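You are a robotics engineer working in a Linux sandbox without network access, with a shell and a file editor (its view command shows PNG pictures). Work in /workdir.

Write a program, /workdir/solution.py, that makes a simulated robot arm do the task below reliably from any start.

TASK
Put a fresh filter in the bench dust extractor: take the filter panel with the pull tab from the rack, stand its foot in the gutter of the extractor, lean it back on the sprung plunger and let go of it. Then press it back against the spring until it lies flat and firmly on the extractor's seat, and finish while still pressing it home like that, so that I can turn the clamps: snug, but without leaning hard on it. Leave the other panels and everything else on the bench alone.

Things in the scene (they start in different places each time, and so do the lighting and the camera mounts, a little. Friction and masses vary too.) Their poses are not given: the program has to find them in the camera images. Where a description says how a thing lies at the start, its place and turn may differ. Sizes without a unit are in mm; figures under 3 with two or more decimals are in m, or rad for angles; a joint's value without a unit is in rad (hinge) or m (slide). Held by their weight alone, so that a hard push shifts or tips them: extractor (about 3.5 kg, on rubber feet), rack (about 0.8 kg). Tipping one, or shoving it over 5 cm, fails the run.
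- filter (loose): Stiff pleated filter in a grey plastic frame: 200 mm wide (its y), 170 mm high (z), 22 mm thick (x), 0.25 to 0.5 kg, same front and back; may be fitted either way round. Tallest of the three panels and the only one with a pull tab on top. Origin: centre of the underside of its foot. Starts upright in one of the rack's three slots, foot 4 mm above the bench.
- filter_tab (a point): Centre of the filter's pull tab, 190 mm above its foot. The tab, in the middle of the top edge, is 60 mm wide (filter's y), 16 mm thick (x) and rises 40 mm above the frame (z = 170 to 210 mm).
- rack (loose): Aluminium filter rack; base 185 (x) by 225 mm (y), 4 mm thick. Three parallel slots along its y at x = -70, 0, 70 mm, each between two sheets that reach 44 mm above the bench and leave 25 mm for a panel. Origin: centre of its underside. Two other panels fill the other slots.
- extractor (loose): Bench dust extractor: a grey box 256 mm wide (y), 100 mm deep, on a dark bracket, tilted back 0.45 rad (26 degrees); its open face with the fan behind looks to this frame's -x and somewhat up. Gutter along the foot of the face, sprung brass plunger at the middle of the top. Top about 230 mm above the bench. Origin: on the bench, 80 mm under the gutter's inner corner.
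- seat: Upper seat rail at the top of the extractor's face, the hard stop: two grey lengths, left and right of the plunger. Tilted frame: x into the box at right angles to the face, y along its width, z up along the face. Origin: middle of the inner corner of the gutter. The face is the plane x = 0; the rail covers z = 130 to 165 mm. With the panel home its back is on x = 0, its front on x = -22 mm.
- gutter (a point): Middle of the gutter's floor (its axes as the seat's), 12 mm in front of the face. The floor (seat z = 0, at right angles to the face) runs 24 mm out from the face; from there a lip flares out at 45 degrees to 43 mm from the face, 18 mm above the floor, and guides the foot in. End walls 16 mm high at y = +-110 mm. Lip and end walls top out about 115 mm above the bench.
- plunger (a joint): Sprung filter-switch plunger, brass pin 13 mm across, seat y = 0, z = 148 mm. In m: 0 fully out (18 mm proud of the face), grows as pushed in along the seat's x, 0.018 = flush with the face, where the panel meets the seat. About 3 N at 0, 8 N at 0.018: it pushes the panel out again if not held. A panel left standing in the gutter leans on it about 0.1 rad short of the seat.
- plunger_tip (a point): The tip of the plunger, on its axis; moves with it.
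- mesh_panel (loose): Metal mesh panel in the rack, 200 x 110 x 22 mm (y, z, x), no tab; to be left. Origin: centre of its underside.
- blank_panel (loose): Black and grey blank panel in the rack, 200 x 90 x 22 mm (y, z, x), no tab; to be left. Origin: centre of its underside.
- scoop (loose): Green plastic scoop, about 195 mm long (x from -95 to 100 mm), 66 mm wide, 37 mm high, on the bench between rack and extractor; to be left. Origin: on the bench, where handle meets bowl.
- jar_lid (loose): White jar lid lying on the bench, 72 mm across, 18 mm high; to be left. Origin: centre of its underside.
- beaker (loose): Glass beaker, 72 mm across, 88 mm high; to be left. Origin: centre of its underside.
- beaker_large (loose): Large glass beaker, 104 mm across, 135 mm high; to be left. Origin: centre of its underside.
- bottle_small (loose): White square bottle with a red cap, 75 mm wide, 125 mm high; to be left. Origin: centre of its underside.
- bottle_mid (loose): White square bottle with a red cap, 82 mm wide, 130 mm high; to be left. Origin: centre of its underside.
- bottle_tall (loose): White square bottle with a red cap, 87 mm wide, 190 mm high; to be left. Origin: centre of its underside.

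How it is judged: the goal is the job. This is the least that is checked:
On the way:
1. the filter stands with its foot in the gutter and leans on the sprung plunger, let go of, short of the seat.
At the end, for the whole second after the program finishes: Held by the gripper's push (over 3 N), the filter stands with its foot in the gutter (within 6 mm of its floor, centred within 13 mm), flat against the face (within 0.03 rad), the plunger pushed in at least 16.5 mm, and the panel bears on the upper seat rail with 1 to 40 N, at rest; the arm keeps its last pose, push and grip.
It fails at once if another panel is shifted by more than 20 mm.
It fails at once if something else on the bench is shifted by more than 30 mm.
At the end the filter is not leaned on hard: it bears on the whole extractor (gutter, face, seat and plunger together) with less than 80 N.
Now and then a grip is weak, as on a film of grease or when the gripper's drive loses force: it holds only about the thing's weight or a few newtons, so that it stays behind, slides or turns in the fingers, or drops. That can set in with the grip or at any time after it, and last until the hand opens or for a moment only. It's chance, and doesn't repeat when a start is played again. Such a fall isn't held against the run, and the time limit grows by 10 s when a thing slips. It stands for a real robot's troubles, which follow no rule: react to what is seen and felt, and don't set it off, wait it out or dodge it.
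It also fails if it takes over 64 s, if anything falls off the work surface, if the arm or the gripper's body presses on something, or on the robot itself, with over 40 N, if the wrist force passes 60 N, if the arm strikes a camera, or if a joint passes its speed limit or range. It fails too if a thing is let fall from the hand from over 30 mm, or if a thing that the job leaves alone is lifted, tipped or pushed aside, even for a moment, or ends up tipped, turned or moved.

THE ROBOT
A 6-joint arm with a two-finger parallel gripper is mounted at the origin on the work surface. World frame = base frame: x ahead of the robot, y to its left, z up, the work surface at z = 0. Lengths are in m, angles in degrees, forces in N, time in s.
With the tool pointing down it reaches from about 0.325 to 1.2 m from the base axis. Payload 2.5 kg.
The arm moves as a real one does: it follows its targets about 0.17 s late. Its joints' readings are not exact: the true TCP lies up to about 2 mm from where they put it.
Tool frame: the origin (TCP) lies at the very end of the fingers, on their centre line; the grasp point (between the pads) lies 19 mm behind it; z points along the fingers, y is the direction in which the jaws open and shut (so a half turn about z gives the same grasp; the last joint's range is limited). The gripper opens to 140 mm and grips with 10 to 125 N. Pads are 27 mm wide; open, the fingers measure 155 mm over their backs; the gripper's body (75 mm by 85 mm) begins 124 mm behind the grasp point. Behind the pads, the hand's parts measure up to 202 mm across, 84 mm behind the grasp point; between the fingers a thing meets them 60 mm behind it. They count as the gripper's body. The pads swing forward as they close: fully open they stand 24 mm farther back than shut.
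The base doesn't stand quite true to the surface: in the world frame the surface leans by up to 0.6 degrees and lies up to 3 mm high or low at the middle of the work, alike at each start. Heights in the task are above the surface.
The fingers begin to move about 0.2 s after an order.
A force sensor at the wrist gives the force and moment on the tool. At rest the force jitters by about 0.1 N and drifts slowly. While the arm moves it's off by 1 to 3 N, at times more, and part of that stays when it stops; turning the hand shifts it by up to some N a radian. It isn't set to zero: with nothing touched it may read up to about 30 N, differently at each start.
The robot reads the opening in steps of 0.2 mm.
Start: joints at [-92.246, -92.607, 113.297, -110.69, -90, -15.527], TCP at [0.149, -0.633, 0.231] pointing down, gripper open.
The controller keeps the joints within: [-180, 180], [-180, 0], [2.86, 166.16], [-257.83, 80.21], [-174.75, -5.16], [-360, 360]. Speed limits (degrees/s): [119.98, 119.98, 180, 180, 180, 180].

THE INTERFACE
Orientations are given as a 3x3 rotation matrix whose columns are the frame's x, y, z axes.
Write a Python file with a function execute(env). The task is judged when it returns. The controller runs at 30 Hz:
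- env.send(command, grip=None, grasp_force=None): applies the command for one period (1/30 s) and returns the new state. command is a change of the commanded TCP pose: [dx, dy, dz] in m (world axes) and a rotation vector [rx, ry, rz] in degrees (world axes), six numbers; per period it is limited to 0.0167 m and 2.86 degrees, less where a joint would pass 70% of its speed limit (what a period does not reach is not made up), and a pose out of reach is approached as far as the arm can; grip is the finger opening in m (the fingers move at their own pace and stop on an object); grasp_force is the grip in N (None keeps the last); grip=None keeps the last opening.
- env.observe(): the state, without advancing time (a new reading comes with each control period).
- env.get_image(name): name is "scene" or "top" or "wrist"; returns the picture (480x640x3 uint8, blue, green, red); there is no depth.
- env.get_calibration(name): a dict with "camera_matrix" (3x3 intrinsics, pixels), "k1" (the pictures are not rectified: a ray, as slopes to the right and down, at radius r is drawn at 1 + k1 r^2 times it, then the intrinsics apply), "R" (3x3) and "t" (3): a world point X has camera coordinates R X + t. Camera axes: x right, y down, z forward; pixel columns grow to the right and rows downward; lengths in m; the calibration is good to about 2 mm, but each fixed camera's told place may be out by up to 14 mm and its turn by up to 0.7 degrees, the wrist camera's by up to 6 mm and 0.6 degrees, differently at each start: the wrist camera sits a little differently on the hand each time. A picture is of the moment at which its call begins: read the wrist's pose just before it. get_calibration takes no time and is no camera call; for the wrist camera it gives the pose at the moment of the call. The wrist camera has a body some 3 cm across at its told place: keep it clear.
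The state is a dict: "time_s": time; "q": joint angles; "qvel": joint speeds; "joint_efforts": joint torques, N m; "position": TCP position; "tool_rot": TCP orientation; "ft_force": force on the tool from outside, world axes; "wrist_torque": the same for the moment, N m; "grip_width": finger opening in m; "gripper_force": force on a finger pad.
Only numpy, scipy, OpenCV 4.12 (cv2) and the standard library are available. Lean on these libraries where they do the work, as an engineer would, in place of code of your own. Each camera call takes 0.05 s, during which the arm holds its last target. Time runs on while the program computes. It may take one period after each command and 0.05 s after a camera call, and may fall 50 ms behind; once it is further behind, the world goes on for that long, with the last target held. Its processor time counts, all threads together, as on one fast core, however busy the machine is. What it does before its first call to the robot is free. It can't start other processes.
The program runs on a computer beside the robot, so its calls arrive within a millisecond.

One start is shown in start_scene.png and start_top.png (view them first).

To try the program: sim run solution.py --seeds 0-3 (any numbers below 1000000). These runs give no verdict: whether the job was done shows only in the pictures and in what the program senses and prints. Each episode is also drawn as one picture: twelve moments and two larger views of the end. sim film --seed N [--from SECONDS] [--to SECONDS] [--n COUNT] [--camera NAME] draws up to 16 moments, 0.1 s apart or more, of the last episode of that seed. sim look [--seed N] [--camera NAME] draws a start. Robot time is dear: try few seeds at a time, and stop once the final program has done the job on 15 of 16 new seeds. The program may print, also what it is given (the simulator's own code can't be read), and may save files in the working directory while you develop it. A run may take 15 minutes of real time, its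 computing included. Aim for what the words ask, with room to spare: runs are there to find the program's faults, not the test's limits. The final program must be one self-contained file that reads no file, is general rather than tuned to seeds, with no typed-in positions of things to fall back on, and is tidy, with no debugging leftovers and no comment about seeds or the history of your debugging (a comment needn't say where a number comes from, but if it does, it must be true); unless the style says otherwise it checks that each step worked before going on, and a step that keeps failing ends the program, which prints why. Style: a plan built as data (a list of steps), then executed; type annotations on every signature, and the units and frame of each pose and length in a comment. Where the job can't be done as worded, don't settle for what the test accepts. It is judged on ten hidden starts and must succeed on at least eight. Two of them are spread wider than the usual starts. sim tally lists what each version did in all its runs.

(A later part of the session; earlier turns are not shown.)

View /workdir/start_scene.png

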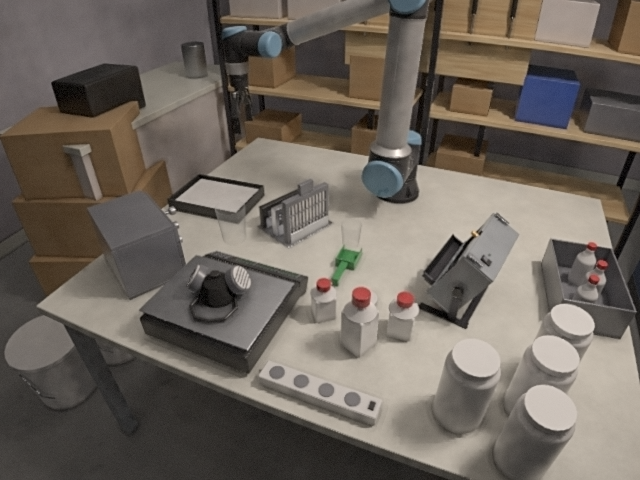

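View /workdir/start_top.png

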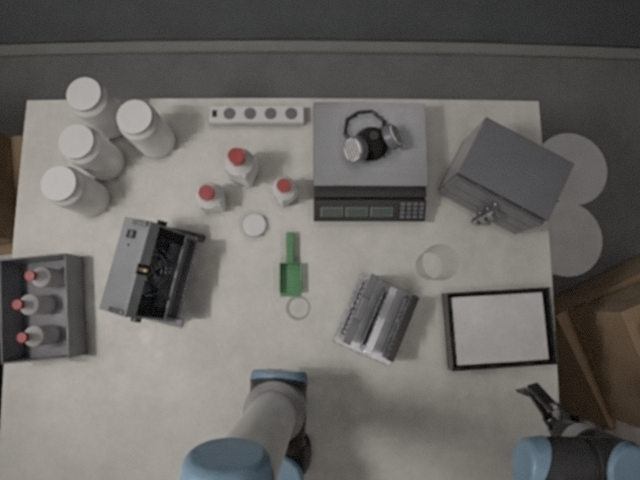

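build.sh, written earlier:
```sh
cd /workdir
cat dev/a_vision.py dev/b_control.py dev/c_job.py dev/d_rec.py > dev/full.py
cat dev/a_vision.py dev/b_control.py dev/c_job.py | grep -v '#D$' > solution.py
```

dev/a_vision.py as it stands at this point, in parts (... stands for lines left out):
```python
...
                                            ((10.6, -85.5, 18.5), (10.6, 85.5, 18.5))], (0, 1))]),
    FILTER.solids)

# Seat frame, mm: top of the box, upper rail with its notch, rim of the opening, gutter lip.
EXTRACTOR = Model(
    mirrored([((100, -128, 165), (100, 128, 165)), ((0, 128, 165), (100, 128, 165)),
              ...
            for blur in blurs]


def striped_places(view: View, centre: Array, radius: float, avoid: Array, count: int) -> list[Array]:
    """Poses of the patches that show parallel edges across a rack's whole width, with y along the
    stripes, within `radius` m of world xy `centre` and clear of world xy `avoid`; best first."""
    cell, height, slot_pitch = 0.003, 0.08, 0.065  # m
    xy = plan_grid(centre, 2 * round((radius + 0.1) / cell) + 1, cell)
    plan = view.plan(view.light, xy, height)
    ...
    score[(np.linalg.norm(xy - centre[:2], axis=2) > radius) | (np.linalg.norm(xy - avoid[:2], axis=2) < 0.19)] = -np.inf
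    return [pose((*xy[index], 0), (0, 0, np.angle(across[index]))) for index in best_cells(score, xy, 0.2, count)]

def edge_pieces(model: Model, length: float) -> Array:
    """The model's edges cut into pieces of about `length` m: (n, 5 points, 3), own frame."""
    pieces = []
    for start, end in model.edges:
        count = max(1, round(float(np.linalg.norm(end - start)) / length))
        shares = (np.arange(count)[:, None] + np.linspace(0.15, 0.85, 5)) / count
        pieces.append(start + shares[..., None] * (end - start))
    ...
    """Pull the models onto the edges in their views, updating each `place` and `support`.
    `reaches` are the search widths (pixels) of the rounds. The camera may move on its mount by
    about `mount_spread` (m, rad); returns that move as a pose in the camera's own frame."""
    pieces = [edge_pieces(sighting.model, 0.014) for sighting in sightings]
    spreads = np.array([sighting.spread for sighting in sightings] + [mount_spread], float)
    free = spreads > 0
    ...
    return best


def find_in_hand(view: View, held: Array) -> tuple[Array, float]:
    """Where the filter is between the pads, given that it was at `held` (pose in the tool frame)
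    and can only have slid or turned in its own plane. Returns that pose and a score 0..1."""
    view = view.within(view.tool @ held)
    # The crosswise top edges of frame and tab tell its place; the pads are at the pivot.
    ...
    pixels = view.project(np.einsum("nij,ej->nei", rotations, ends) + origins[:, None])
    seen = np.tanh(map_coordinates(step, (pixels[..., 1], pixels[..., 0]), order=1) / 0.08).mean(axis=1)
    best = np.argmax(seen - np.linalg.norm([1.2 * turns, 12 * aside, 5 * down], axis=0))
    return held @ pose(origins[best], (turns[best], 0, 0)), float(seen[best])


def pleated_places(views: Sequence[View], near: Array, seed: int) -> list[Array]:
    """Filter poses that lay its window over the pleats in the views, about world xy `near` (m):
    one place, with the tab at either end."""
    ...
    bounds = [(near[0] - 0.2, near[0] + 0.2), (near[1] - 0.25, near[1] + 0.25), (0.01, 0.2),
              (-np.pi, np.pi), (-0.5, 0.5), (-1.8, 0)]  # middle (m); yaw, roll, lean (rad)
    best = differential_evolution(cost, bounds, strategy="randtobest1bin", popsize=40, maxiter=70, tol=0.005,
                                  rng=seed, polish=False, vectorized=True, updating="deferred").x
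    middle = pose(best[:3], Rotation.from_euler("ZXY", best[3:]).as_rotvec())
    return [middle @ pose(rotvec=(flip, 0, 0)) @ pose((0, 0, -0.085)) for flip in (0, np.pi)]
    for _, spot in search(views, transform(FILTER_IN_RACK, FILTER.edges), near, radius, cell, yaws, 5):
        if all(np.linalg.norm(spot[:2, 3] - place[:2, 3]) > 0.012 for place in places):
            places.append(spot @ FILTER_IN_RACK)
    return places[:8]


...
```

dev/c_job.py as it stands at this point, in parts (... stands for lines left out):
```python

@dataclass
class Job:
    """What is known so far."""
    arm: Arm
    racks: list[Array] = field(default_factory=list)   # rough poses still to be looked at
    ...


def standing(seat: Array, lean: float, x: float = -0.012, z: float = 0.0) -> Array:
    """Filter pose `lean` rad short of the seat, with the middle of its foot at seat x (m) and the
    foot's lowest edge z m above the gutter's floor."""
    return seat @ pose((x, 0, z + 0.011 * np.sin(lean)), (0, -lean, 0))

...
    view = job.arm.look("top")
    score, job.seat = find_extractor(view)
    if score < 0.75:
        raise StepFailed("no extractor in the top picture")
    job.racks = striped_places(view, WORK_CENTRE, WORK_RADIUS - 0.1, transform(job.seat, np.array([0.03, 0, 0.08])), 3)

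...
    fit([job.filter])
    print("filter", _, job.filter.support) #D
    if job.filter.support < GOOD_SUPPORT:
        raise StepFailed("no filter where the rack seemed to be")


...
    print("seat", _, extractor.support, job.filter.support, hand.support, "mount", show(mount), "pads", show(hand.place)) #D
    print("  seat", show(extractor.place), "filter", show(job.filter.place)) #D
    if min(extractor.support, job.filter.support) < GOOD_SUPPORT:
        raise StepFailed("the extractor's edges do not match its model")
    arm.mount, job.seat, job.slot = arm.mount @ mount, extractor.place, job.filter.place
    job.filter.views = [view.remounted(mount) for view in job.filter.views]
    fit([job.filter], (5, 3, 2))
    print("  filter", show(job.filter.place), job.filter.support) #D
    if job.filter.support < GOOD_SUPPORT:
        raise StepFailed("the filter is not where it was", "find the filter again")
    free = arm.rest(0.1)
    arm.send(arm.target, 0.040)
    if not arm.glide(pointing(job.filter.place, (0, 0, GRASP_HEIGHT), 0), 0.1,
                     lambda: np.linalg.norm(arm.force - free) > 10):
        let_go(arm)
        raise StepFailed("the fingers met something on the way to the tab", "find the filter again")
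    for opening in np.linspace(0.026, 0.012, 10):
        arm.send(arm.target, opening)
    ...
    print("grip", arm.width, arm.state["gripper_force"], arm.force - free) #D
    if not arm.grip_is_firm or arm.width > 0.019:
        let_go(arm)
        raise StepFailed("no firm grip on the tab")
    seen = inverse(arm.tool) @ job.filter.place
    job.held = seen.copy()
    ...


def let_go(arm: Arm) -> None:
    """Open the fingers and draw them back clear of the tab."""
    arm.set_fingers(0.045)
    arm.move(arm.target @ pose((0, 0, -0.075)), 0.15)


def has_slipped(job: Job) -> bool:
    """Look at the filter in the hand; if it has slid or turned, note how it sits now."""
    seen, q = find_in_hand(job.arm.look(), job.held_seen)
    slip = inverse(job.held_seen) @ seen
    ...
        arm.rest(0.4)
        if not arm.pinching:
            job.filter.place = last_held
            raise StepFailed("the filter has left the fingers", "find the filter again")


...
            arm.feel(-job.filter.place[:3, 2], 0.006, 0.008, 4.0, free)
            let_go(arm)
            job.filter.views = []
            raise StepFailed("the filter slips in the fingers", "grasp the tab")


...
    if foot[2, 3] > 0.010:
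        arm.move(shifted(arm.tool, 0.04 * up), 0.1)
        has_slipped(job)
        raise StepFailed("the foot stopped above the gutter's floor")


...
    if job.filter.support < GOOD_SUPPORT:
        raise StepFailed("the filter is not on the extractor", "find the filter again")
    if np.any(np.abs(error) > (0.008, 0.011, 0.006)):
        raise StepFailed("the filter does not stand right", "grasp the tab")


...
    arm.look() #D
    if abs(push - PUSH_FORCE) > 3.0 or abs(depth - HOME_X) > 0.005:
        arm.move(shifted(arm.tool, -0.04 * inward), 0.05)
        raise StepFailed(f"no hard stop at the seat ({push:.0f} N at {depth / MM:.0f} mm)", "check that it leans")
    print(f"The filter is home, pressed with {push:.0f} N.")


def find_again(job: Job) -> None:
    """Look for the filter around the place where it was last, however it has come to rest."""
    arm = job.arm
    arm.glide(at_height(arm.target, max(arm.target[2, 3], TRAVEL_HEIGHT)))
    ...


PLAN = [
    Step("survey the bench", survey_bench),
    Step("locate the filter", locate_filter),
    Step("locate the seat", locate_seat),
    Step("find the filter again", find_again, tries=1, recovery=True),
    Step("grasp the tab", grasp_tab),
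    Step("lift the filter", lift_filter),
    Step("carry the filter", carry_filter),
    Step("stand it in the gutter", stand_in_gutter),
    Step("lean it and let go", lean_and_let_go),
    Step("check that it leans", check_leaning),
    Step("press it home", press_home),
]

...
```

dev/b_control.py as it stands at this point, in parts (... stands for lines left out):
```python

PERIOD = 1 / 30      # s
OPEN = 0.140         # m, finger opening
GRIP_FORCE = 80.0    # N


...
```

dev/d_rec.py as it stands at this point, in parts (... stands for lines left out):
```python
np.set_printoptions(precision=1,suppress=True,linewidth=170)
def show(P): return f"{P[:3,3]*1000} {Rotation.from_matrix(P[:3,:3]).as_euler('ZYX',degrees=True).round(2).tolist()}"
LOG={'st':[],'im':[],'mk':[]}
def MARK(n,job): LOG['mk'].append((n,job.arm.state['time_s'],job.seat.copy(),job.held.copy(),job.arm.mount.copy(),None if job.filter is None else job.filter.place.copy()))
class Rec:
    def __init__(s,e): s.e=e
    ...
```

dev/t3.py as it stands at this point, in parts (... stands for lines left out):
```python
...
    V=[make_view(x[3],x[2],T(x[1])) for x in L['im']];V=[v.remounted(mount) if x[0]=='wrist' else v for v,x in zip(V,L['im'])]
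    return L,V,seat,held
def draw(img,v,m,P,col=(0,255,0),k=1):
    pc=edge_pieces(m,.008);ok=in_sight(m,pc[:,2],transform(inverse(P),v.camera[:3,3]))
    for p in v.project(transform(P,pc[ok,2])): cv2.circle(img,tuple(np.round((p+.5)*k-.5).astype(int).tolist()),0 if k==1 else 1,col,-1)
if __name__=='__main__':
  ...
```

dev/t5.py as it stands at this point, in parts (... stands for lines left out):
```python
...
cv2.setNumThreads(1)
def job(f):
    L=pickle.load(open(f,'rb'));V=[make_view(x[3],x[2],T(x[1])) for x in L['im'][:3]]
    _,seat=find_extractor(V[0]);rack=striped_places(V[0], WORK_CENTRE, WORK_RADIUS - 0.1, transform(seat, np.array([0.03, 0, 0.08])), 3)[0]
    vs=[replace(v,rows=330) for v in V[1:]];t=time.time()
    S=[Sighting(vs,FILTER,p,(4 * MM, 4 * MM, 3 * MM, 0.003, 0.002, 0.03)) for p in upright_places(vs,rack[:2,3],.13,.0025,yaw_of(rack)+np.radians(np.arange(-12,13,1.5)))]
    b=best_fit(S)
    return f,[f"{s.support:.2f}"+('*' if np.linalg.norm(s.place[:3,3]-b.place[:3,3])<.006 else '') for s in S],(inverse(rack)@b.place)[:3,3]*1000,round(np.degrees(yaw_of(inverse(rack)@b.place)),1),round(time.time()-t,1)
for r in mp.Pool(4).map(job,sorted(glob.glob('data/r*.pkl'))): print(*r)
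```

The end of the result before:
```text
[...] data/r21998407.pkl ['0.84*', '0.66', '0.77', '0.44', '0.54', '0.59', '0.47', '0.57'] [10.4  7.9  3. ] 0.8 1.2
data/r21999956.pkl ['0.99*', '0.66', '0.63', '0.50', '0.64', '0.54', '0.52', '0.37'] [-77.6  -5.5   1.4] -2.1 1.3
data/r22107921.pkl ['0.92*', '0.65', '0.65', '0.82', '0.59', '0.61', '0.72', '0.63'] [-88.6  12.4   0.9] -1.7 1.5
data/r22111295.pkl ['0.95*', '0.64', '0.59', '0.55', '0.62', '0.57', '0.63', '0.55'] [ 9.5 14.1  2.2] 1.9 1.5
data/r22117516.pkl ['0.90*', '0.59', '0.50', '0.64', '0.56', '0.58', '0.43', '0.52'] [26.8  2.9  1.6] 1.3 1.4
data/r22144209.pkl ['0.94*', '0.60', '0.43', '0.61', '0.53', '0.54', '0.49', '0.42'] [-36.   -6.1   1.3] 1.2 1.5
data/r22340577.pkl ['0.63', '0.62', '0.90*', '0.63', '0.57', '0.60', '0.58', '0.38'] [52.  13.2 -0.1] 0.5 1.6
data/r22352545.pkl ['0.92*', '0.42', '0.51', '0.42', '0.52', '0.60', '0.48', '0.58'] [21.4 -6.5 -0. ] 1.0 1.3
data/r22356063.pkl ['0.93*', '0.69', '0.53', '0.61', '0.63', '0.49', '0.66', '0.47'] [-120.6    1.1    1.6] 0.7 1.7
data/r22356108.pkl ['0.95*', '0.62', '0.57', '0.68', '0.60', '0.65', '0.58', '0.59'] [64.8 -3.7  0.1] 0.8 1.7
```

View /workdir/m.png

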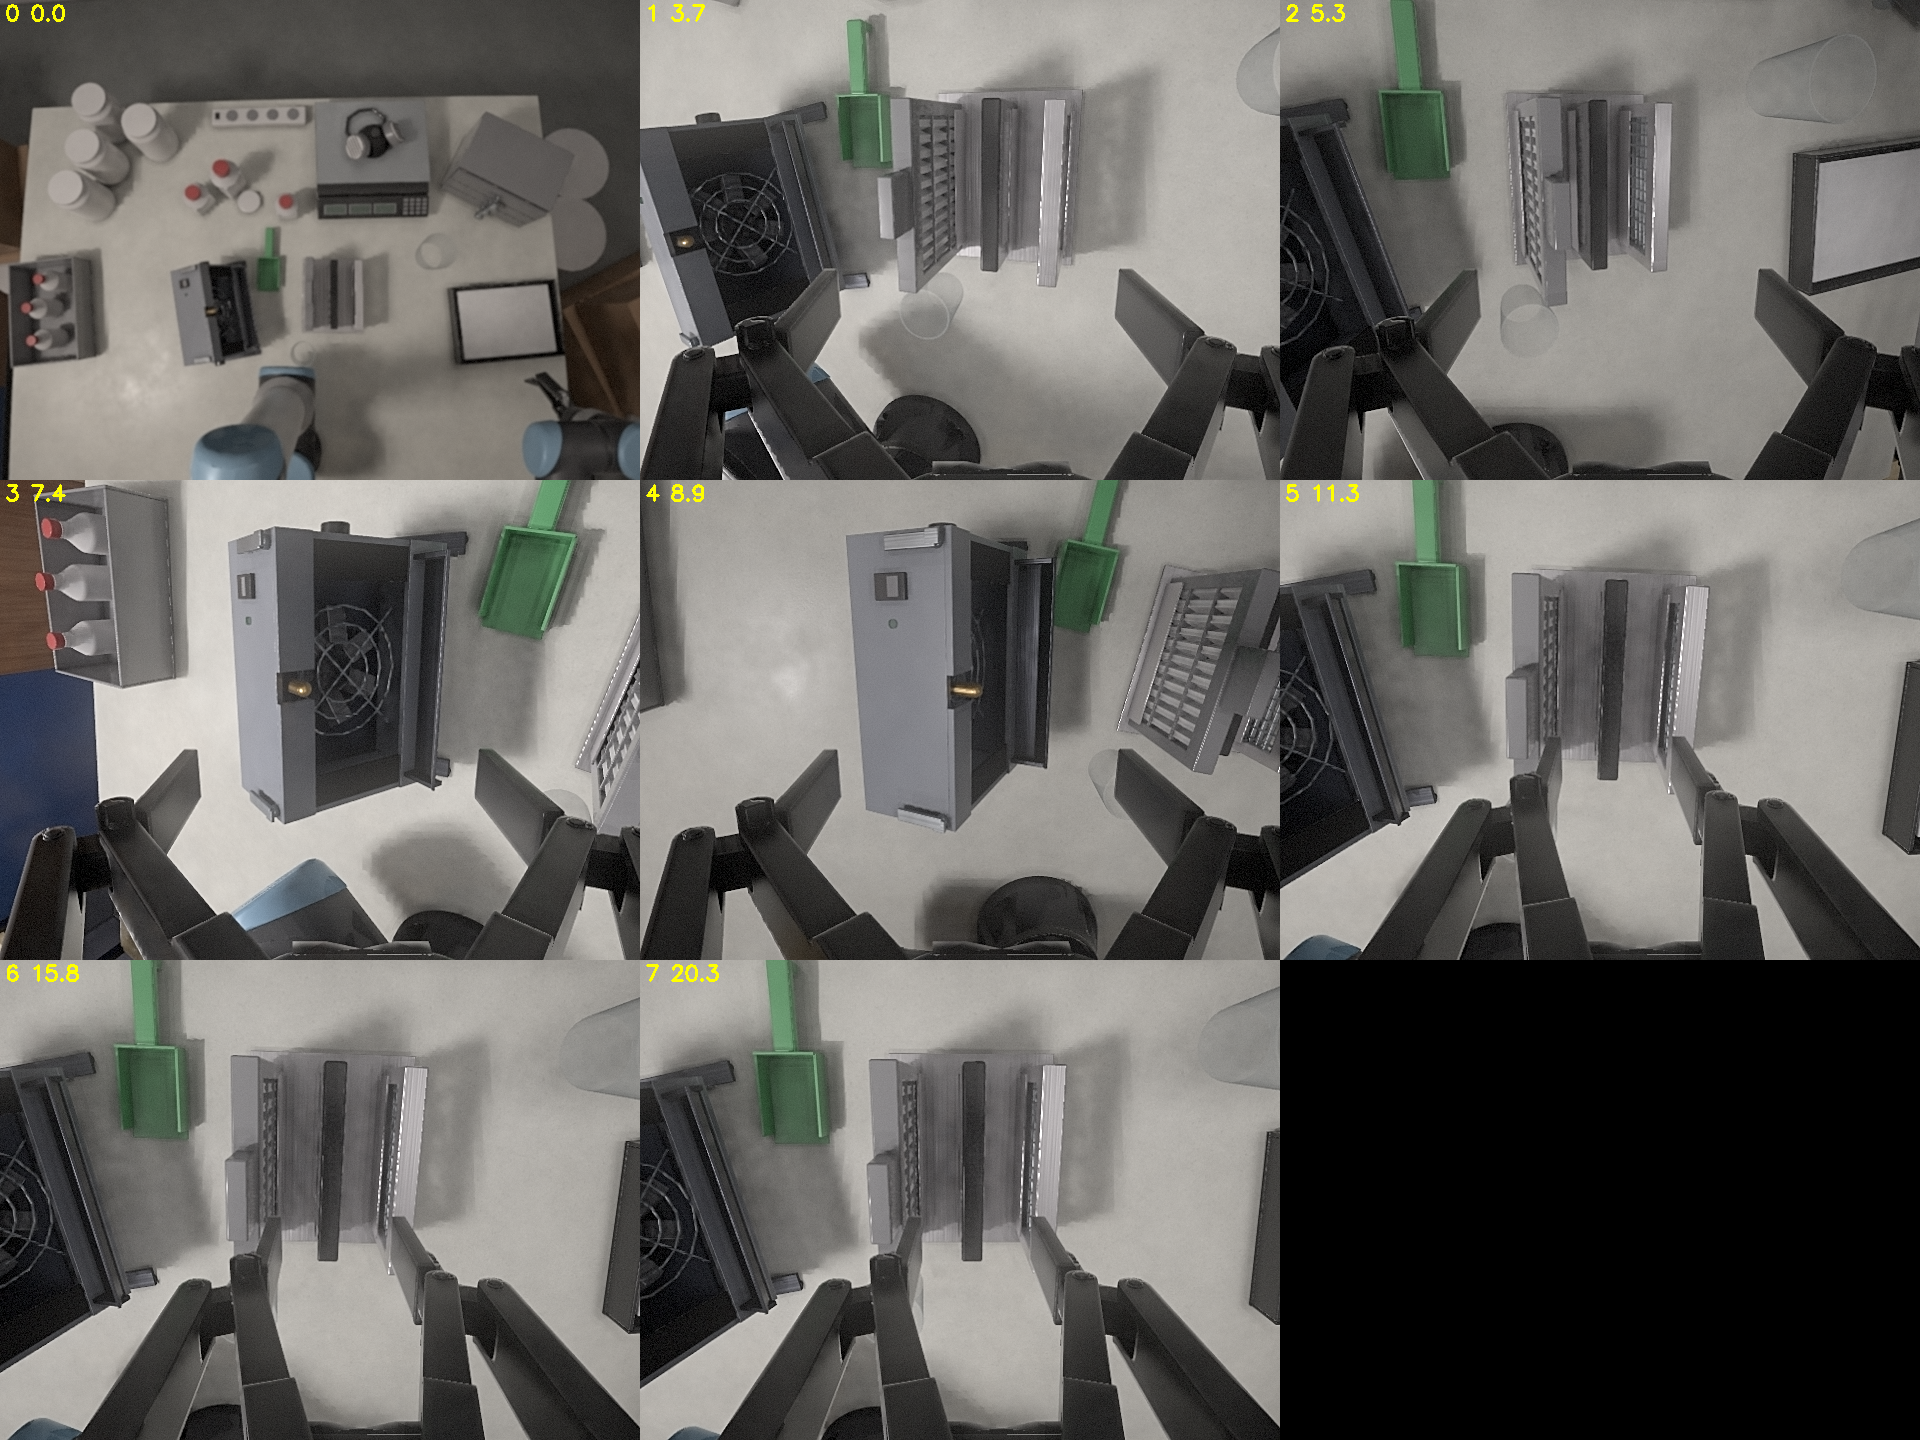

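```bash
cd /workdir; python3 - <<'E'
s=open('dev/a_vision.py').read()
s=s.replace('''def edge_pieces(model: Model, length: float) -> Array:
    """The model's edges cut into pieces of about `length` m: (n, 5 points, 3), own frame."""''','''def edge_pieces(model: Model) -> Array:
    """The model's edges cut into pieces: (n, 5 points, 3), m, own frame. Short edges get shorter
    pieces, so that the long ones do not outvote them."""''')
s=s.replace("round(float(np.linalg.norm(end - start)) / length))","round(np.sqrt(np.linalg.norm(end - start) / 0.004)))").replace("edge_pieces(sighting.model, 0.014)","edge_pieces(sighting.model)")
s=s.replace("return places[:8]","return places[:10]")
s=s.replace("# Seat frame, mm: top","# Seat frame, mm: top")
open('dev/a_vision.py','w').write(s)
E
cat > dev/c_job.py <<'E'


# ------------------------------------------------------------------------------------ job

TRAVEL_HEIGHT = 0.33     # m, world z of the empty TCP between stations
CARRY_HEIGHT = 0.385     # m, world z of the loaded TCP: the filter's foot clears the bottles
GRASP_HEIGHT = 0.176     # m, filter z of the TCP: the pads cover most of the tab
TAB_THICKNESS, TAB_WIDTH = 0.016, 0.060  # m, along the filter's x and y
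TAB = np.array([0, 0, 0.190])            # m, filter frame
FILTER_MIDDLE = np.array([0, 0, 0.085])  # m, filter frame
ENTRY_LEAN = 0.22        # rad short of the seat while the foot goes in, clear of the plunger
REST_LEAN = 0.118        # rad short of the seat with the filter leaning on the plunger
PUSH_HEIGHT = 0.130      # m, seat z of the TCP while pressing: the fingers bear over the rail
PUSH_TILT = 1.05         # rad between the tool and the seat's -z while pressing
PUSH_FORCE = 16.5        # N along the seat's x, about twice what the plunger takes
PUSH_STIFFNESS = 16e3    # N/m, of arm and fingers against the seat
HOME_X = -0.025          # m, seat x of the TCP with the filter home
GOOD_SUPPORT = 0.7       # share of a model's edges that must be found to believe a fit
# How far the filter may be from a guess, along (m) and about (rad) its own x, y, z.
UPRIGHT_SPREAD = (0.004, 0.004, 0.003, 0.003, 0.002, 0.03)
LEANING_SPREAD = (0.002, 0.006, 0.003, 0.01, 0.02, 0.01)
FALLEN_SPREAD = (0.008, 0.008, 0.008, 0.07, 0.07, 0.07)


@dataclass
class Job:
    """What is known so far."""
    arm: Arm
    racks: list[Array] = field(default_factory=list)  # rough poses of the rack, yet to be looked at
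    seat: Array | None = None        # pose of the seat
    filter: Sighting | None = None   # the filter where it last stood or lay
    held: Array | None = None        # filter pose in the tool frame
    held_seen: Array | None = None   # the same as the wrist camera reads it; None if it cannot


def standing(seat: Array, lean: float, x: float = -0.012, z: float = 0.0) -> Array:
    """Filter pose `lean` rad short of the seat, with the middle of its foot at seat x (m) and the
    foot's lowest edge z m above the gutter's floor."""
    return seat @ pose((x, 0, z + 0.011 * np.sin(lean)), (0, -lean, 0))


def leans_on_plunger(job: Job) -> bool:
    """Whether the filter was last seen standing in the gutter as it should, either way round."""
    place = inverse(standing(job.seat, REST_LEAN)) @ job.filter.place
    return bool(np.all(np.abs(transform(place, TAB) - TAB) < (0.008, 0.011, 0.006))
                and abs(place[0, 3]) < 0.015 and abs(place[2, 1]) < 0.04)


def grasp_for(place: Array) -> tuple[Array, float]:
    """TCP pose and finger opening (m) on the tab of a filter at pose `place`: by the tab's faces
    if the filter stands, from straight above by the tab's ends if it has fallen over."""
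    if place[2, 2] > np.cos(0.55):
        return pointing(place, (0, 0, GRASP_HEIGHT), 0), TAB_THICKNESS
    if place[2, 0] < 0:
        place = place @ pose(rotvec=(0, 0, np.pi))
    lean = min(np.arctan2(place[2, 0], place[2, 2]), np.pi / 2)
    tip = (-0.010 * np.sin(lean) ** 2, 0, 0.174 + 0.0135 * np.sin(lean))  # m, filter frame
    return place @ pose(tip, (0, lean, 0)) @ pose(rotvec=(np.pi, 0, 0)), TAB_WIDTH


def holding(job: Job, place: Array) -> Array:
    """TCP pose that puts the held filter at pose `place`, turned whichever way round keeps the
    tool more upright or, that being equal, the camera away from the base."""
    options = [place @ pose(rotvec=(0, 0, turn)) @ inverse(job.held) for turn in (0, np.pi)]
    return max(options, key=lambda tool: 0.1 * tool[0, 0] - tool[2, 2])


def look_from_both_sides(arm: Arm, spot: Array, height: float, distance: float) -> list[View]:
    """Two wrist views of the point `height` m above pose `spot`, from `distance` m, off to its -x and +x."""
    arm.glide(at_height(arm.target, max(arm.target[2, 3], TRAVEL_HEIGHT)))
    goals = [arm.viewpoint(spot, (0, 0, height), tilt, distance) for tilt in (-0.3, 0.3)]
    views = []
    for goal in sorted(goals, key=lambda goal: np.linalg.norm(goal[:3, 3] - arm.target[:3, 3])):
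        arm.move(goal)
        views.append(arm.look())
    return views


def let_go(arm: Arm) -> None:
    """Open the fingers and draw them back clear of the tab."""
    arm.set_fingers(max(arm.width, TAB_THICKNESS) + 0.028)
    arm.move(arm.target @ pose((0, 0, -0.075)), 0.15)


def has_slipped(job: Job) -> bool:
    """Look at the filter in the hand; if it has slid or turned, note how it sits now."""
    if job.held_seen is None:
        job.arm.look() #D
        return False
    seen = find_in_hand(job.arm.look(), job.held_seen)
    slip = inverse(job.held_seen) @ seen
    LOG.setdefault("slip", []).append(slip[1:3, 3] * 1000) #D
    if abs(slip[1, 3]) < 0.0055 and abs(slip[2, 3]) < 0.0045:
        return False
    print(f"The filter has slipped: its foot is {-slip[2, 3] / MM:.0f} mm lower, {slip[1, 3] / MM:.0f} mm aside.")
    job.held, job.held_seen = job.held @ slip, seen
    return True


def check_not_dropped(job: Job) -> None:
    arm = job.arm
    if not arm.grip_is_firm:
        last_held = arm.tool @ job.held
        arm.rest(0.4)
        if not arm.pinching:
            job.filter.place = last_held
            raise StepFailed("the filter has left the fingers", "find the filter again")


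def survey_bench(job: Job) -> None:
    """Rough places of the extractor and the rack, from the top camera."""
    view = job.arm.look("top")
    score, job.seat = find_extractor(view)
    if score < 0.75:
        raise StepFailed("no extractor in the top picture")
    job.racks = striped_places(view, transform(job.seat, np.array([0.03, 0, 0.08])), 3)


def locate_filter(job: Job) -> None:
    """Pick out the panel with the tab in two close views of the likeliest rack."""
    rack = job.racks.pop(0)
    views = look_from_both_sides(job.arm, rack, 0.15, 0.43)
    places = upright_places(views, rack[:2, 3], 0.16, 0.0025, yaw_of(rack) + np.radians(np.arange(-12, 13, 1.5)))
    job.filter = best_fit([Sighting(views, FILTER, place, UPRIGHT_SPREAD) for place in places])
    print("filter", round(job.filter.support, 2)) #D
    if job.filter.support < GOOD_SUPPORT:
        raise StepFailed("no filter where the rack seemed to be")


def locate_seat(job: Job) -> None:
    """Measure the extractor in two close views, and with it the wrist camera's true place."""
    arm, views = job.arm, []
    for tilt in (0.5, 0.0):
        arm.move(arm.viewpoint(levelled(job.seat), (0.06, 0, 0.09), tilt, 0.40))
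        views.append(arm.look())
    rough = job.seat @ inverse(SEAT_IN_EXTRACTOR)
    found = search(views, transform(SEAT_IN_EXTRACTOR, EXTRACTOR.edges), rough[:2, 3], 0.05, 0.0025,
                   yaw_of(rough) + np.radians(np.arange(-7, 7.1, 1)))
    extractor = best_fit([Sighting(views, EXTRACTOR, place @ SEAT_IN_EXTRACTOR, (0.004,) * 3 + (0.005, 0.005, 0.02))
                          for _, place in found[:3]])
    pads = Sighting([replace(view.within(view.tool), rows=480) for view in (*job.filter.views, *views)],
                    OPEN_PADS, np.eye(4), (0.0007, 0, 0.001, 0, 0, 0))
    mount = fit([extractor, job.filter, pads], (12, 6, 3, 2), (0.003,) * 3 + (0.005,) * 3)
    print("seat", np.round([extractor.support, job.filter.support, pads.support], 2).tolist(), "mount", show(mount), "pads", show(pads.place)) #D
    print("  seat", show(extractor.place), "filter", show(job.filter.place)) #D
    if extractor.support < GOOD_SUPPORT:
        raise StepFailed("the extractor's edges do not match its model")
    arm.mount, job.seat = arm.mount @ mount, extractor.place
    job.filter.views = [view.remounted(mount) for view in job.filter.views]


def find_again(job: Job) -> str | None:
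    """Look for the filter around the place where it was last, however it has come to rest."""
    job.arm.send(job.arm.target, OPEN)
    near = transform(job.filter.place, FILTER_MIDDLE)[:2]
    views = look_from_both_sides(job.arm, pose((*near, 0), (0, 0, np.pi / 2)), 0.08, 0.58)
    yaws = yaw_of(job.filter.place) + np.radians(np.arange(-30, 31, 3))
    places = [standing(job.seat, REST_LEAN), *upright_places(views, near, 0.18, 0.004, yaws),
              *pleated_places(views, near), *pleated_places(views, near)]
    job.filter = best_fit([Sighting(views, WHOLE_FILTER, place, FALLEN_SPREAD) for place in places])
    fit([job.filter])
    print("found", show(job.filter.place), job.filter.support) #D
    if job.filter.support < GOOD_SUPPORT:
        raise StepFailed("the filter is not to be seen")
    return "check that it leans" if leans_on_plunger(job) else None


def grasp_tab(job: Job) -> None:
    """Take a last look from just above the tab, then close the fingers on it."""
    arm = job.arm
    grasp, width = grasp_for(job.filter.place)
    above = grasp @ pose((0, 0, -0.094))
    arm.send(arm.target, width + 0.044)
    if above[2, 3] < 0.25:
        arm.glide(at_height(above, TRAVEL_HEIGHT))
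    arm.move(above)
    close = replace(job.filter, views=[arm.look()])
    fit([close], (6, 3, 2))
    print("  close", show(close.place), round(close.support, 2)) #D
    if close.support < 0.6:
        raise StepFailed("the filter is not where it was", "find the filter again")
    job.filter = replace(close, views=[*job.filter.views, *close.views])
    fit([job.filter], (4, 2))
    print("  filter", show(job.filter.place), round(job.filter.support, 2)) #D
    grasp, width = grasp_for(job.filter.place)
    free = arm.rest(0.1)
    arm.send(arm.target, width + 0.024)
    if not arm.glide(grasp, 0.1, lambda: np.linalg.norm(arm.force - free) > 9):
        arm.move(above, 0.15)
        raise StepFailed("the fingers met something on the way to the tab", "find the filter again")
    for opening in np.linspace(width + 0.010, width - 0.004, 10):
        arm.send(arm.target, opening)
    arm.set_fingers(0.0)
    print("grip", arm.width, round(arm.state["gripper_force"]), arm.force - free) #D
    if not arm.grip_is_firm or abs(arm.width - width) > 0.006:
        resume = None if arm.pinching else "find the filter again"
        let_go(arm)
        raise StepFailed("no firm grip on the tab", resume)
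    job.held = inverse(arm.tool) @ job.filter.place
    job.held[1, 3] = 0.0  # the jaws centre the tab between them
    job.held_seen = find_in_hand(arm.look(), job.held) if width == TAB_THICKNESS else None


def lift_filter(job: Job) -> None:
    """Draw the filter out, a little at first. If the grip gives, put it back and grip anew."""
    arm, start = job.arm, job.arm.target
    out = -start[:3, 2]
    for lifted in (shifted(start, 0.015 * out), shifted(start, 0.06 * out), at_height(start, CARRY_HEIGHT)):
        arm.glide(lifted, 0.15, lambda: not arm.grip_is_firm)
        arm.settle()
        check_not_dropped(job)
        if has_slipped(job) or not arm.grip_is_firm:
            free = arm.force
            arm.glide(shifted(holding(job, job.filter.place), 0.004 * out), 0.12,
                      lambda: (arm.force - free) @ out > 8)
            arm.feel(-out, 0.008, 0.008, 4.0, free)
            let_go(arm)
            job.filter.views = []
            raise StepFailed("the grip does not hold", "grasp the tab")


def carry_filter(job: Job) -> None:
    """Bring the filter over the gutter."""
    arm = job.arm
    goal = at_height(holding(job, standing(job.seat, ENTRY_LEAN, -0.032, 0.06)), CARRY_HEIGHT)
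    route = [goal]
    if job.held_seen is None:  # held by the tab's ends: swing it round first, with the tool upright
        start, end = (np.arctan2(-tool[0, 1], tool[1, 1]) % (2 * np.pi) - np.pi for tool in (arm.target, goal))
        route[:0] = [pose(goal[:3, 3], (0, 0, yaw)) @ pose(rotvec=(np.pi, 0, 0)) for yaw in ((start + end) / 2, end)]
    for waypoint in route:
        arm.glide(waypoint, stop=lambda: not arm.pinching)
        check_not_dropped(job)
    arm.move(goal)
    check_not_dropped(job)
    has_slipped(job)


def stand_in_gutter(job: Job) -> None:
    """Lower the foot into the gutter until the floor is felt."""
    arm, up = job.arm, job.seat[:3, 2]
    free = arm.force
    for x, z, speed in ((-0.022, 0.035, 0.15), (-0.014, 0.006, 0.06)):  # foot in the seat frame (m); m/s
        arrived = arm.glide(holding(job, standing(job.seat, ENTRY_LEAN, x, z)), speed,
                            lambda: np.linalg.norm(arm.force - free) > 9 or not arm.pinching)
        if not arrived:
            arm.glide(arm.tool)
            break
        arm.settle()
        check_not_dropped(job)
        has_slipped(job)
    else:
        arm.feel(-up, 0.014, 0.006, 4.0, arm.rest(0.17))
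    arm.rest(0.3)
    check_not_dropped(job)
    foot = transform(inverse(job.seat) @ arm.tool @ job.held, np.zeros(3))
    print("touch", foot * 1000, (arm.force - free) @ job.seat[:3, :3], "slips", np.abs(LOG.get("slip", [[0, 0]])).max(axis=0)) #D
    if foot[2] > 0.010:
        arm.move(shifted(arm.tool, 0.04 * up), 0.1)
        has_slipped(job)
        raise StepFailed("the foot stopped above the gutter's floor")


def lean_and_let_go(job: Job) -> None:
    """Tip the filter back about its foot onto the plunger, and open the fingers."""
    arm = job.arm
    foot = transform(inverse(job.seat) @ arm.tool @ job.held, np.zeros(3))
    floor = foot[2] - 0.011 * np.sin(ENTRY_LEAN)  # m, seat z at which the floor was felt
    free = arm.force
    arm.glide(holding(job, standing(job.seat, REST_LEAN, -0.013, floor + 0.0005)), 0.05,
              lambda: (free - arm.force) @ job.seat[:3, 0] > 7)
    arm.settle()
    print("leaned", (arm.force - free) @ job.seat[:3, :3]) #D
    let_go(arm)


def check_leaning(job: Job) -> None:
    """See from above and from the front that the filter stands by itself, centred and on the floor."""
    arm = job.arm
    views = [arm.look()]
    arm.send(arm.target, 0.0)
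    arm.move(arm.viewpoint(job.seat, (-0.03, 0, 0.12), PUSH_TILT, 0.35))
    views.append(arm.look())
    job.filter = best_fit([Sighting(views, FILTER, standing(job.seat, REST_LEAN) @ pose((0, y, 0)), LEANING_SPREAD)
                           for y in (0, -0.007, 0.007)])
    print("lean", show(inverse(job.seat) @ job.filter.place), round(job.filter.support, 2)) #D
    if job.filter.support < GOOD_SUPPORT:
        raise StepFailed("the filter is not seen on the plunger", "find the filter again")
    if not leans_on_plunger(job):
        raise StepFailed("the filter does not stand right", "grasp the tab")


def press_home(job: Job) -> None:
    """Push with the shut fingertips, through the spring's travel, until the seat rail takes load."""
    arm, inward = job.arm, job.seat[:3, 0]
    arm.move(pointing(job.seat, (HOME_X - 0.025, 0, PUSH_HEIGHT), PUSH_TILT), 0.15)
    free = arm.rest(0.3)
    arm.feel(inward, 0.019, 0.010, 11.0, free)
    arm.feel(inward, 0.012, 0.002, 13.0, free)
    push = (free - arm.rest(0.4)) @ inward
    for _ in range(6):
        if abs(push - PUSH_FORCE) < 1.0:
            break
        arm.send(shifted(arm.target, inward * np.clip((PUSH_FORCE - push) / PUSH_STIFFNESS, -0.0004, 0.0004)))
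        push = (free - arm.rest(0.4)) @ inward
    depth = transform(inverse(job.seat), arm.tool[:3, 3])[0]
    print("press", (arm.rest(1) - free) @ job.seat[:3, :3], depth * 1000) #D
    arm.look() #D
    if abs(push - PUSH_FORCE) > 3.0 or abs(depth - HOME_X) > 0.004:
        arm.move(shifted(arm.tool, -0.04 * inward), 0.05)
        raise StepFailed(f"no hard stop at the seat ({push:.0f} N at {depth / MM:.0f} mm)", "check that it leans")
    print(f"The filter is home: pressing with {push:.1f} N, {(HOME_X - depth) / MM:+.1f} mm from the expected stop.")


# ----------------------------------------------------------------------------------- plan

@dataclass(frozen=True)
class Step:
    name: str
    action: Callable[[Job], str | None]  # may return the name of the step to go on from
    tries: int = 3
    recovery: bool = False               # run only when a failed step asks for it


PLAN = [
    Step("survey the bench", survey_bench),
    Step("locate the filter", locate_filter),
    Step("locate the seat", locate_seat),
    Step("find the filter again", find_again, recovery=True),
    Step("grasp the tab", grasp_tab),
    Step("lift the filter", lift_filter),
    Step("carry the filter", carry_filter),
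    Step("stand it in the gutter", stand_in_gutter),
    Step("lean it and let go", lean_and_let_go),
    Step("check that it leans", check_leaning),
    Step("press it home", press_home),
]


def execute(env: Any) -> None:
    """Work through PLAN. A failed step is repeated, or resumed as it asks, up to its tries."""
    job = Job(Arm(env))
    names = [step.name for step in PLAN]
    failures = dict.fromkeys(names, 0)
    index = 0
    while index < len(PLAN):
        step = PLAN[index]
        MARK(step.name, job) #D
        try:
            following = step.action(job)
        except StepFailed as failure:
            failures[step.name] += 1
            print(f"At {job.arm.state['time_s']:.1f} s, could not {step.name}: {failure}.")
            if failures[step.name] >= step.tries:
                print(f"Giving up after {step.tries} tries.")
                return
            following = failure.resume or step.name
        if following is not None:
            index = names.index(following)
        else:
            index = next((i for i in range(index + 1, len(PLAN)) if not PLAN[i].recovery), len(PLAN))
E
python3 - <<'E'
s=open('/workdir/dev/a_vision.py').read()
s=s.replace("def striped_places(view: View, centre: Array, radius: float, avoid: Array, count: int)","def striped_places(view: View, avoid: Array, count: int)")
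s=s.replace('''stripes, within `radius` m of world xy `centre` and clear of world xy `avoid`; best first."""
''','''stripes, clear of the thing at world point `avoid` (m); best first."""
    centre, radius = WORK_CENTRE, WORK_RADIUS - 0.1
''')
s=s.replace("near: Array, seed: int)","near: Array)").replace("rng=seed, polish","polish")
s=s.replace("def find_in_hand(view: View, held: Array) -> tuple[Array, float]:","def find_in_hand(view: View, held: Array) -> Array:").replace("own plane. Returns that pose and a score 0..1.","own plane.").replace("(turns[best], 0, 0)), float(seen[best])","(turns[best], 0, 0))")
open('/workdir/dev/a_vision.py','w').write(s)
s=open('/workdir/dev/b_control.py').read().replace("GRIP_FORCE = 80.0 ","GRIP_FORCE = 110.0");open('/workdir/dev/b_control.py','w').write(s)
s=open('/workdir/dev/d_rec.py').read().replace("job.seat.copy(),job.held.copy()","job.seat,job.held");open('/workdir/dev/d_rec.py','w').write(s)
s=open('/workdir/dev/t3.py').read().replace("edge_pieces(m,.008)","edge_pieces(m)");open('/workdir/dev/t3.py','w').write(s)
s=open('/workdir/dev/t5.py').read().replace("WORK_CENTRE, WORK_RADIUS - 0.1, ","").replace(",.13,",",.16,");open('/workdir/dev/t5.py','w').write(s)
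E
sh dev/build.sh
cat > dev/t6.py <<'E'
from t3 import *
import glob,multiprocessing as mp
cv2.setNumThreads(1)
def job(f):
    L,V,seat,held=load(f);vs=[replace(v,rows=330) for v in V[-3:-1]];P=L['mk'][-1][5];near=transform(P,FILTER_MIDDLE)[:2];t=time.time()
    yaws = yaw_of(P) + np.radians(np.arange(-30, 31, 3))
    up=upright_places(vs, near, 0.18, 0.004, yaws);t1=time.time();pl=[*pleated_places(vs, near), *pleated_places(vs, near),*pleated_places(vs, near)];t2=time.time()
    S=[Sighting(vs,WHOLE_FILTER,p,FALLEN_SPREAD) for p in [standing(seat,REST_LEAN),*up,*pl]];b=best_fit(S);o=[f"{s.support:.2f}" for s in S];fit([b])
    return f,o,show(b.place),b.support,round(t1-t,1),round(t2-t1,1),round(time.time()-t2,1)
for r in mp.Pool(4).map(job,['data/r22352545.pkl','data/r22356108.pkl','data/r22356063.pkl']): print(*r)
E
export OMP_NUM_THREADS=1; python3 dev/t5.py; python3 dev/t6.py
```

```text
data/r21570733.pkl ['0.92*', '0.59', '0.53', '0.56', '0.54', '0.61', '0.55', '0.57', '0.53', '0.46'] [49.1 22.5  3.1] 2.8 1.4
data/r21858581.pkl ['0.93*', '0.49', '0.52', '0.47', '0.53', '0.36', '0.33', '0.41', '0.44', '0.39'] [ 5.9 -6.3  2.2] -0.2 1.8
data/r21859570.pkl ['0.92*', '0.57', '0.70', '0.51', '0.59', '0.56', '0.61', '0.47', '0.43', '0.43'] [-78.2  10.9   1.3] 0.4 2.0
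data/r21861627.pkl ['0.88*', '0.50', '0.60', '0.44', '0.51', '0.49', '0.59', '0.59', '0.61', '0.47'] [-83.4 -18.   -0.5] -0.5 2.1
data/r21865712.pkl ['0.92*', '0.47', '0.48', '0.48', '0.42', '0.38', '0.44', '0.34', '0.39', '0.40'] [-39.2 -13.1   2.2] 4.3 2.0
data/r21994816.pkl ['0.93*', '0.46', '0.58', '0.61', '0.49', '0.55', '0.57', '0.62*', '0.51', '0.46'] [ 41.9 -13.    1.6] 0.4 2.1
data/r21997328.pkl ['0.87*', '0.47', '0.48', '0.65', '0.55', '0.50', '0.57', '0.60', '0.55', '0.54'] [-39.2 -17.1   0.3] 3.9 1.6
data/r21998407.pkl ['0.87*', '0.53', '0.52', '0.60', '0.50', '0.54', '0.46', '0.54', '0.44', '0.59'] [8.8 7.  2.9] 0.8 1.6
data/r21999956.pkl ['0.97*', '0.65', '0.64', '0.49', '0.61', '0.49', '0.49', '0.44', '0.40', '0.55'] [-77.7  -5.8   1.6] -2.2 2.1
data/r22107921.pkl ['0.94*', '0.57', '0.63', '0.60', '0.57', '0.53', '0.47', '0.55', '0.53', '0.57'] [-89.9  12.7   1.3] -1.8 1.6
data/r22111295.pkl ['0.92*', '0.56', '0.60', '0.55', '0.54', '0.58', '0.56', '0.51', '0.51', '0.20'] [11.3 15.1  2.6] 2.0 1.5
data/r22117516.pkl ['0.90*', '0.56', '0.57', '0.56', '0.48', '0.60', '0.52', '0.61', '0.39', '0.44'] [26.5  3.2  1.6] 1.4 1.9
data/r22144209.pkl ['0.92*', '0.60', '0.45', '0.58', '0.52', '0.50', '0.46', '0.31', '0.40', '0.45'] [-36.1  -5.5   1.1] 0.9 1.7
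data/r22340577.pkl ['0.66', '0.50', '0.89*', '0.52', '0.53', '0.52', '0.43', '0.34', '0.52', '0.43'] [52.  11.8  0.4] 0.6 2.1
data/r22352545.pkl ['0.87*', '0.40', '0.60', '0.53', '0.48', '0.64', '0.40', '0.51', '0.63', '0.36'] [20.  -4.6  1.1] 1.2 2.0
data/r22356063.pkl ['0.89*', '0.57', '0.49', '0.52', '0.57', '0.48', '0.32', '0.55', '0.38', '0.41'] [-120.6    0.8    1.7] 0.8 1.3
data/r22356108.pkl ['0.91*', '0.66', '0.46', '0.58', '0.67', '0.59', '0.50', '0.49', '0.51', '0.56'] [64.8 -2.9  0.2] 0.9 1.4
data/r22352545.pkl ['0.57', '0.60', '0.73', '0.66', '0.69', '0.53', '0.44', '0.71', '0.65', '0.62', '0.53', '0.88', '0.76', '0.78', '0.88', '0.87', '0.79'] [499.7 -67.3  68.2] [15.39, -70.72, -85.97] 0.8767123287671232 0.3 6.7 2.5
data/r22356108.pkl ['0.58', '0.79', '0.74', '0.61', '0.72', '0.73', '0.64', '0.48', '0.53', '0.61', '0.41', '0.75', '0.89', '0.76', '0.88', '0.76', '0.86'] [438.5   2.6  35. ] [161.36, -85.9, 51.92] 0.8709677419354839 0.2 4.8 2.6
data/r22356063.pkl ['0.61', '0.66', '0.69', '0.70', '0.74', '0.61', '0.69', '0.52', '0.66', '0.50', '0.50', '0.43', '0.38', '0.46', '0.52', '0.59', '0.48'] [590.9 177.6  -2.4] [79.02, -1.93, 5.63] 0.7333333333333333 0.3 5.2 2.7
```

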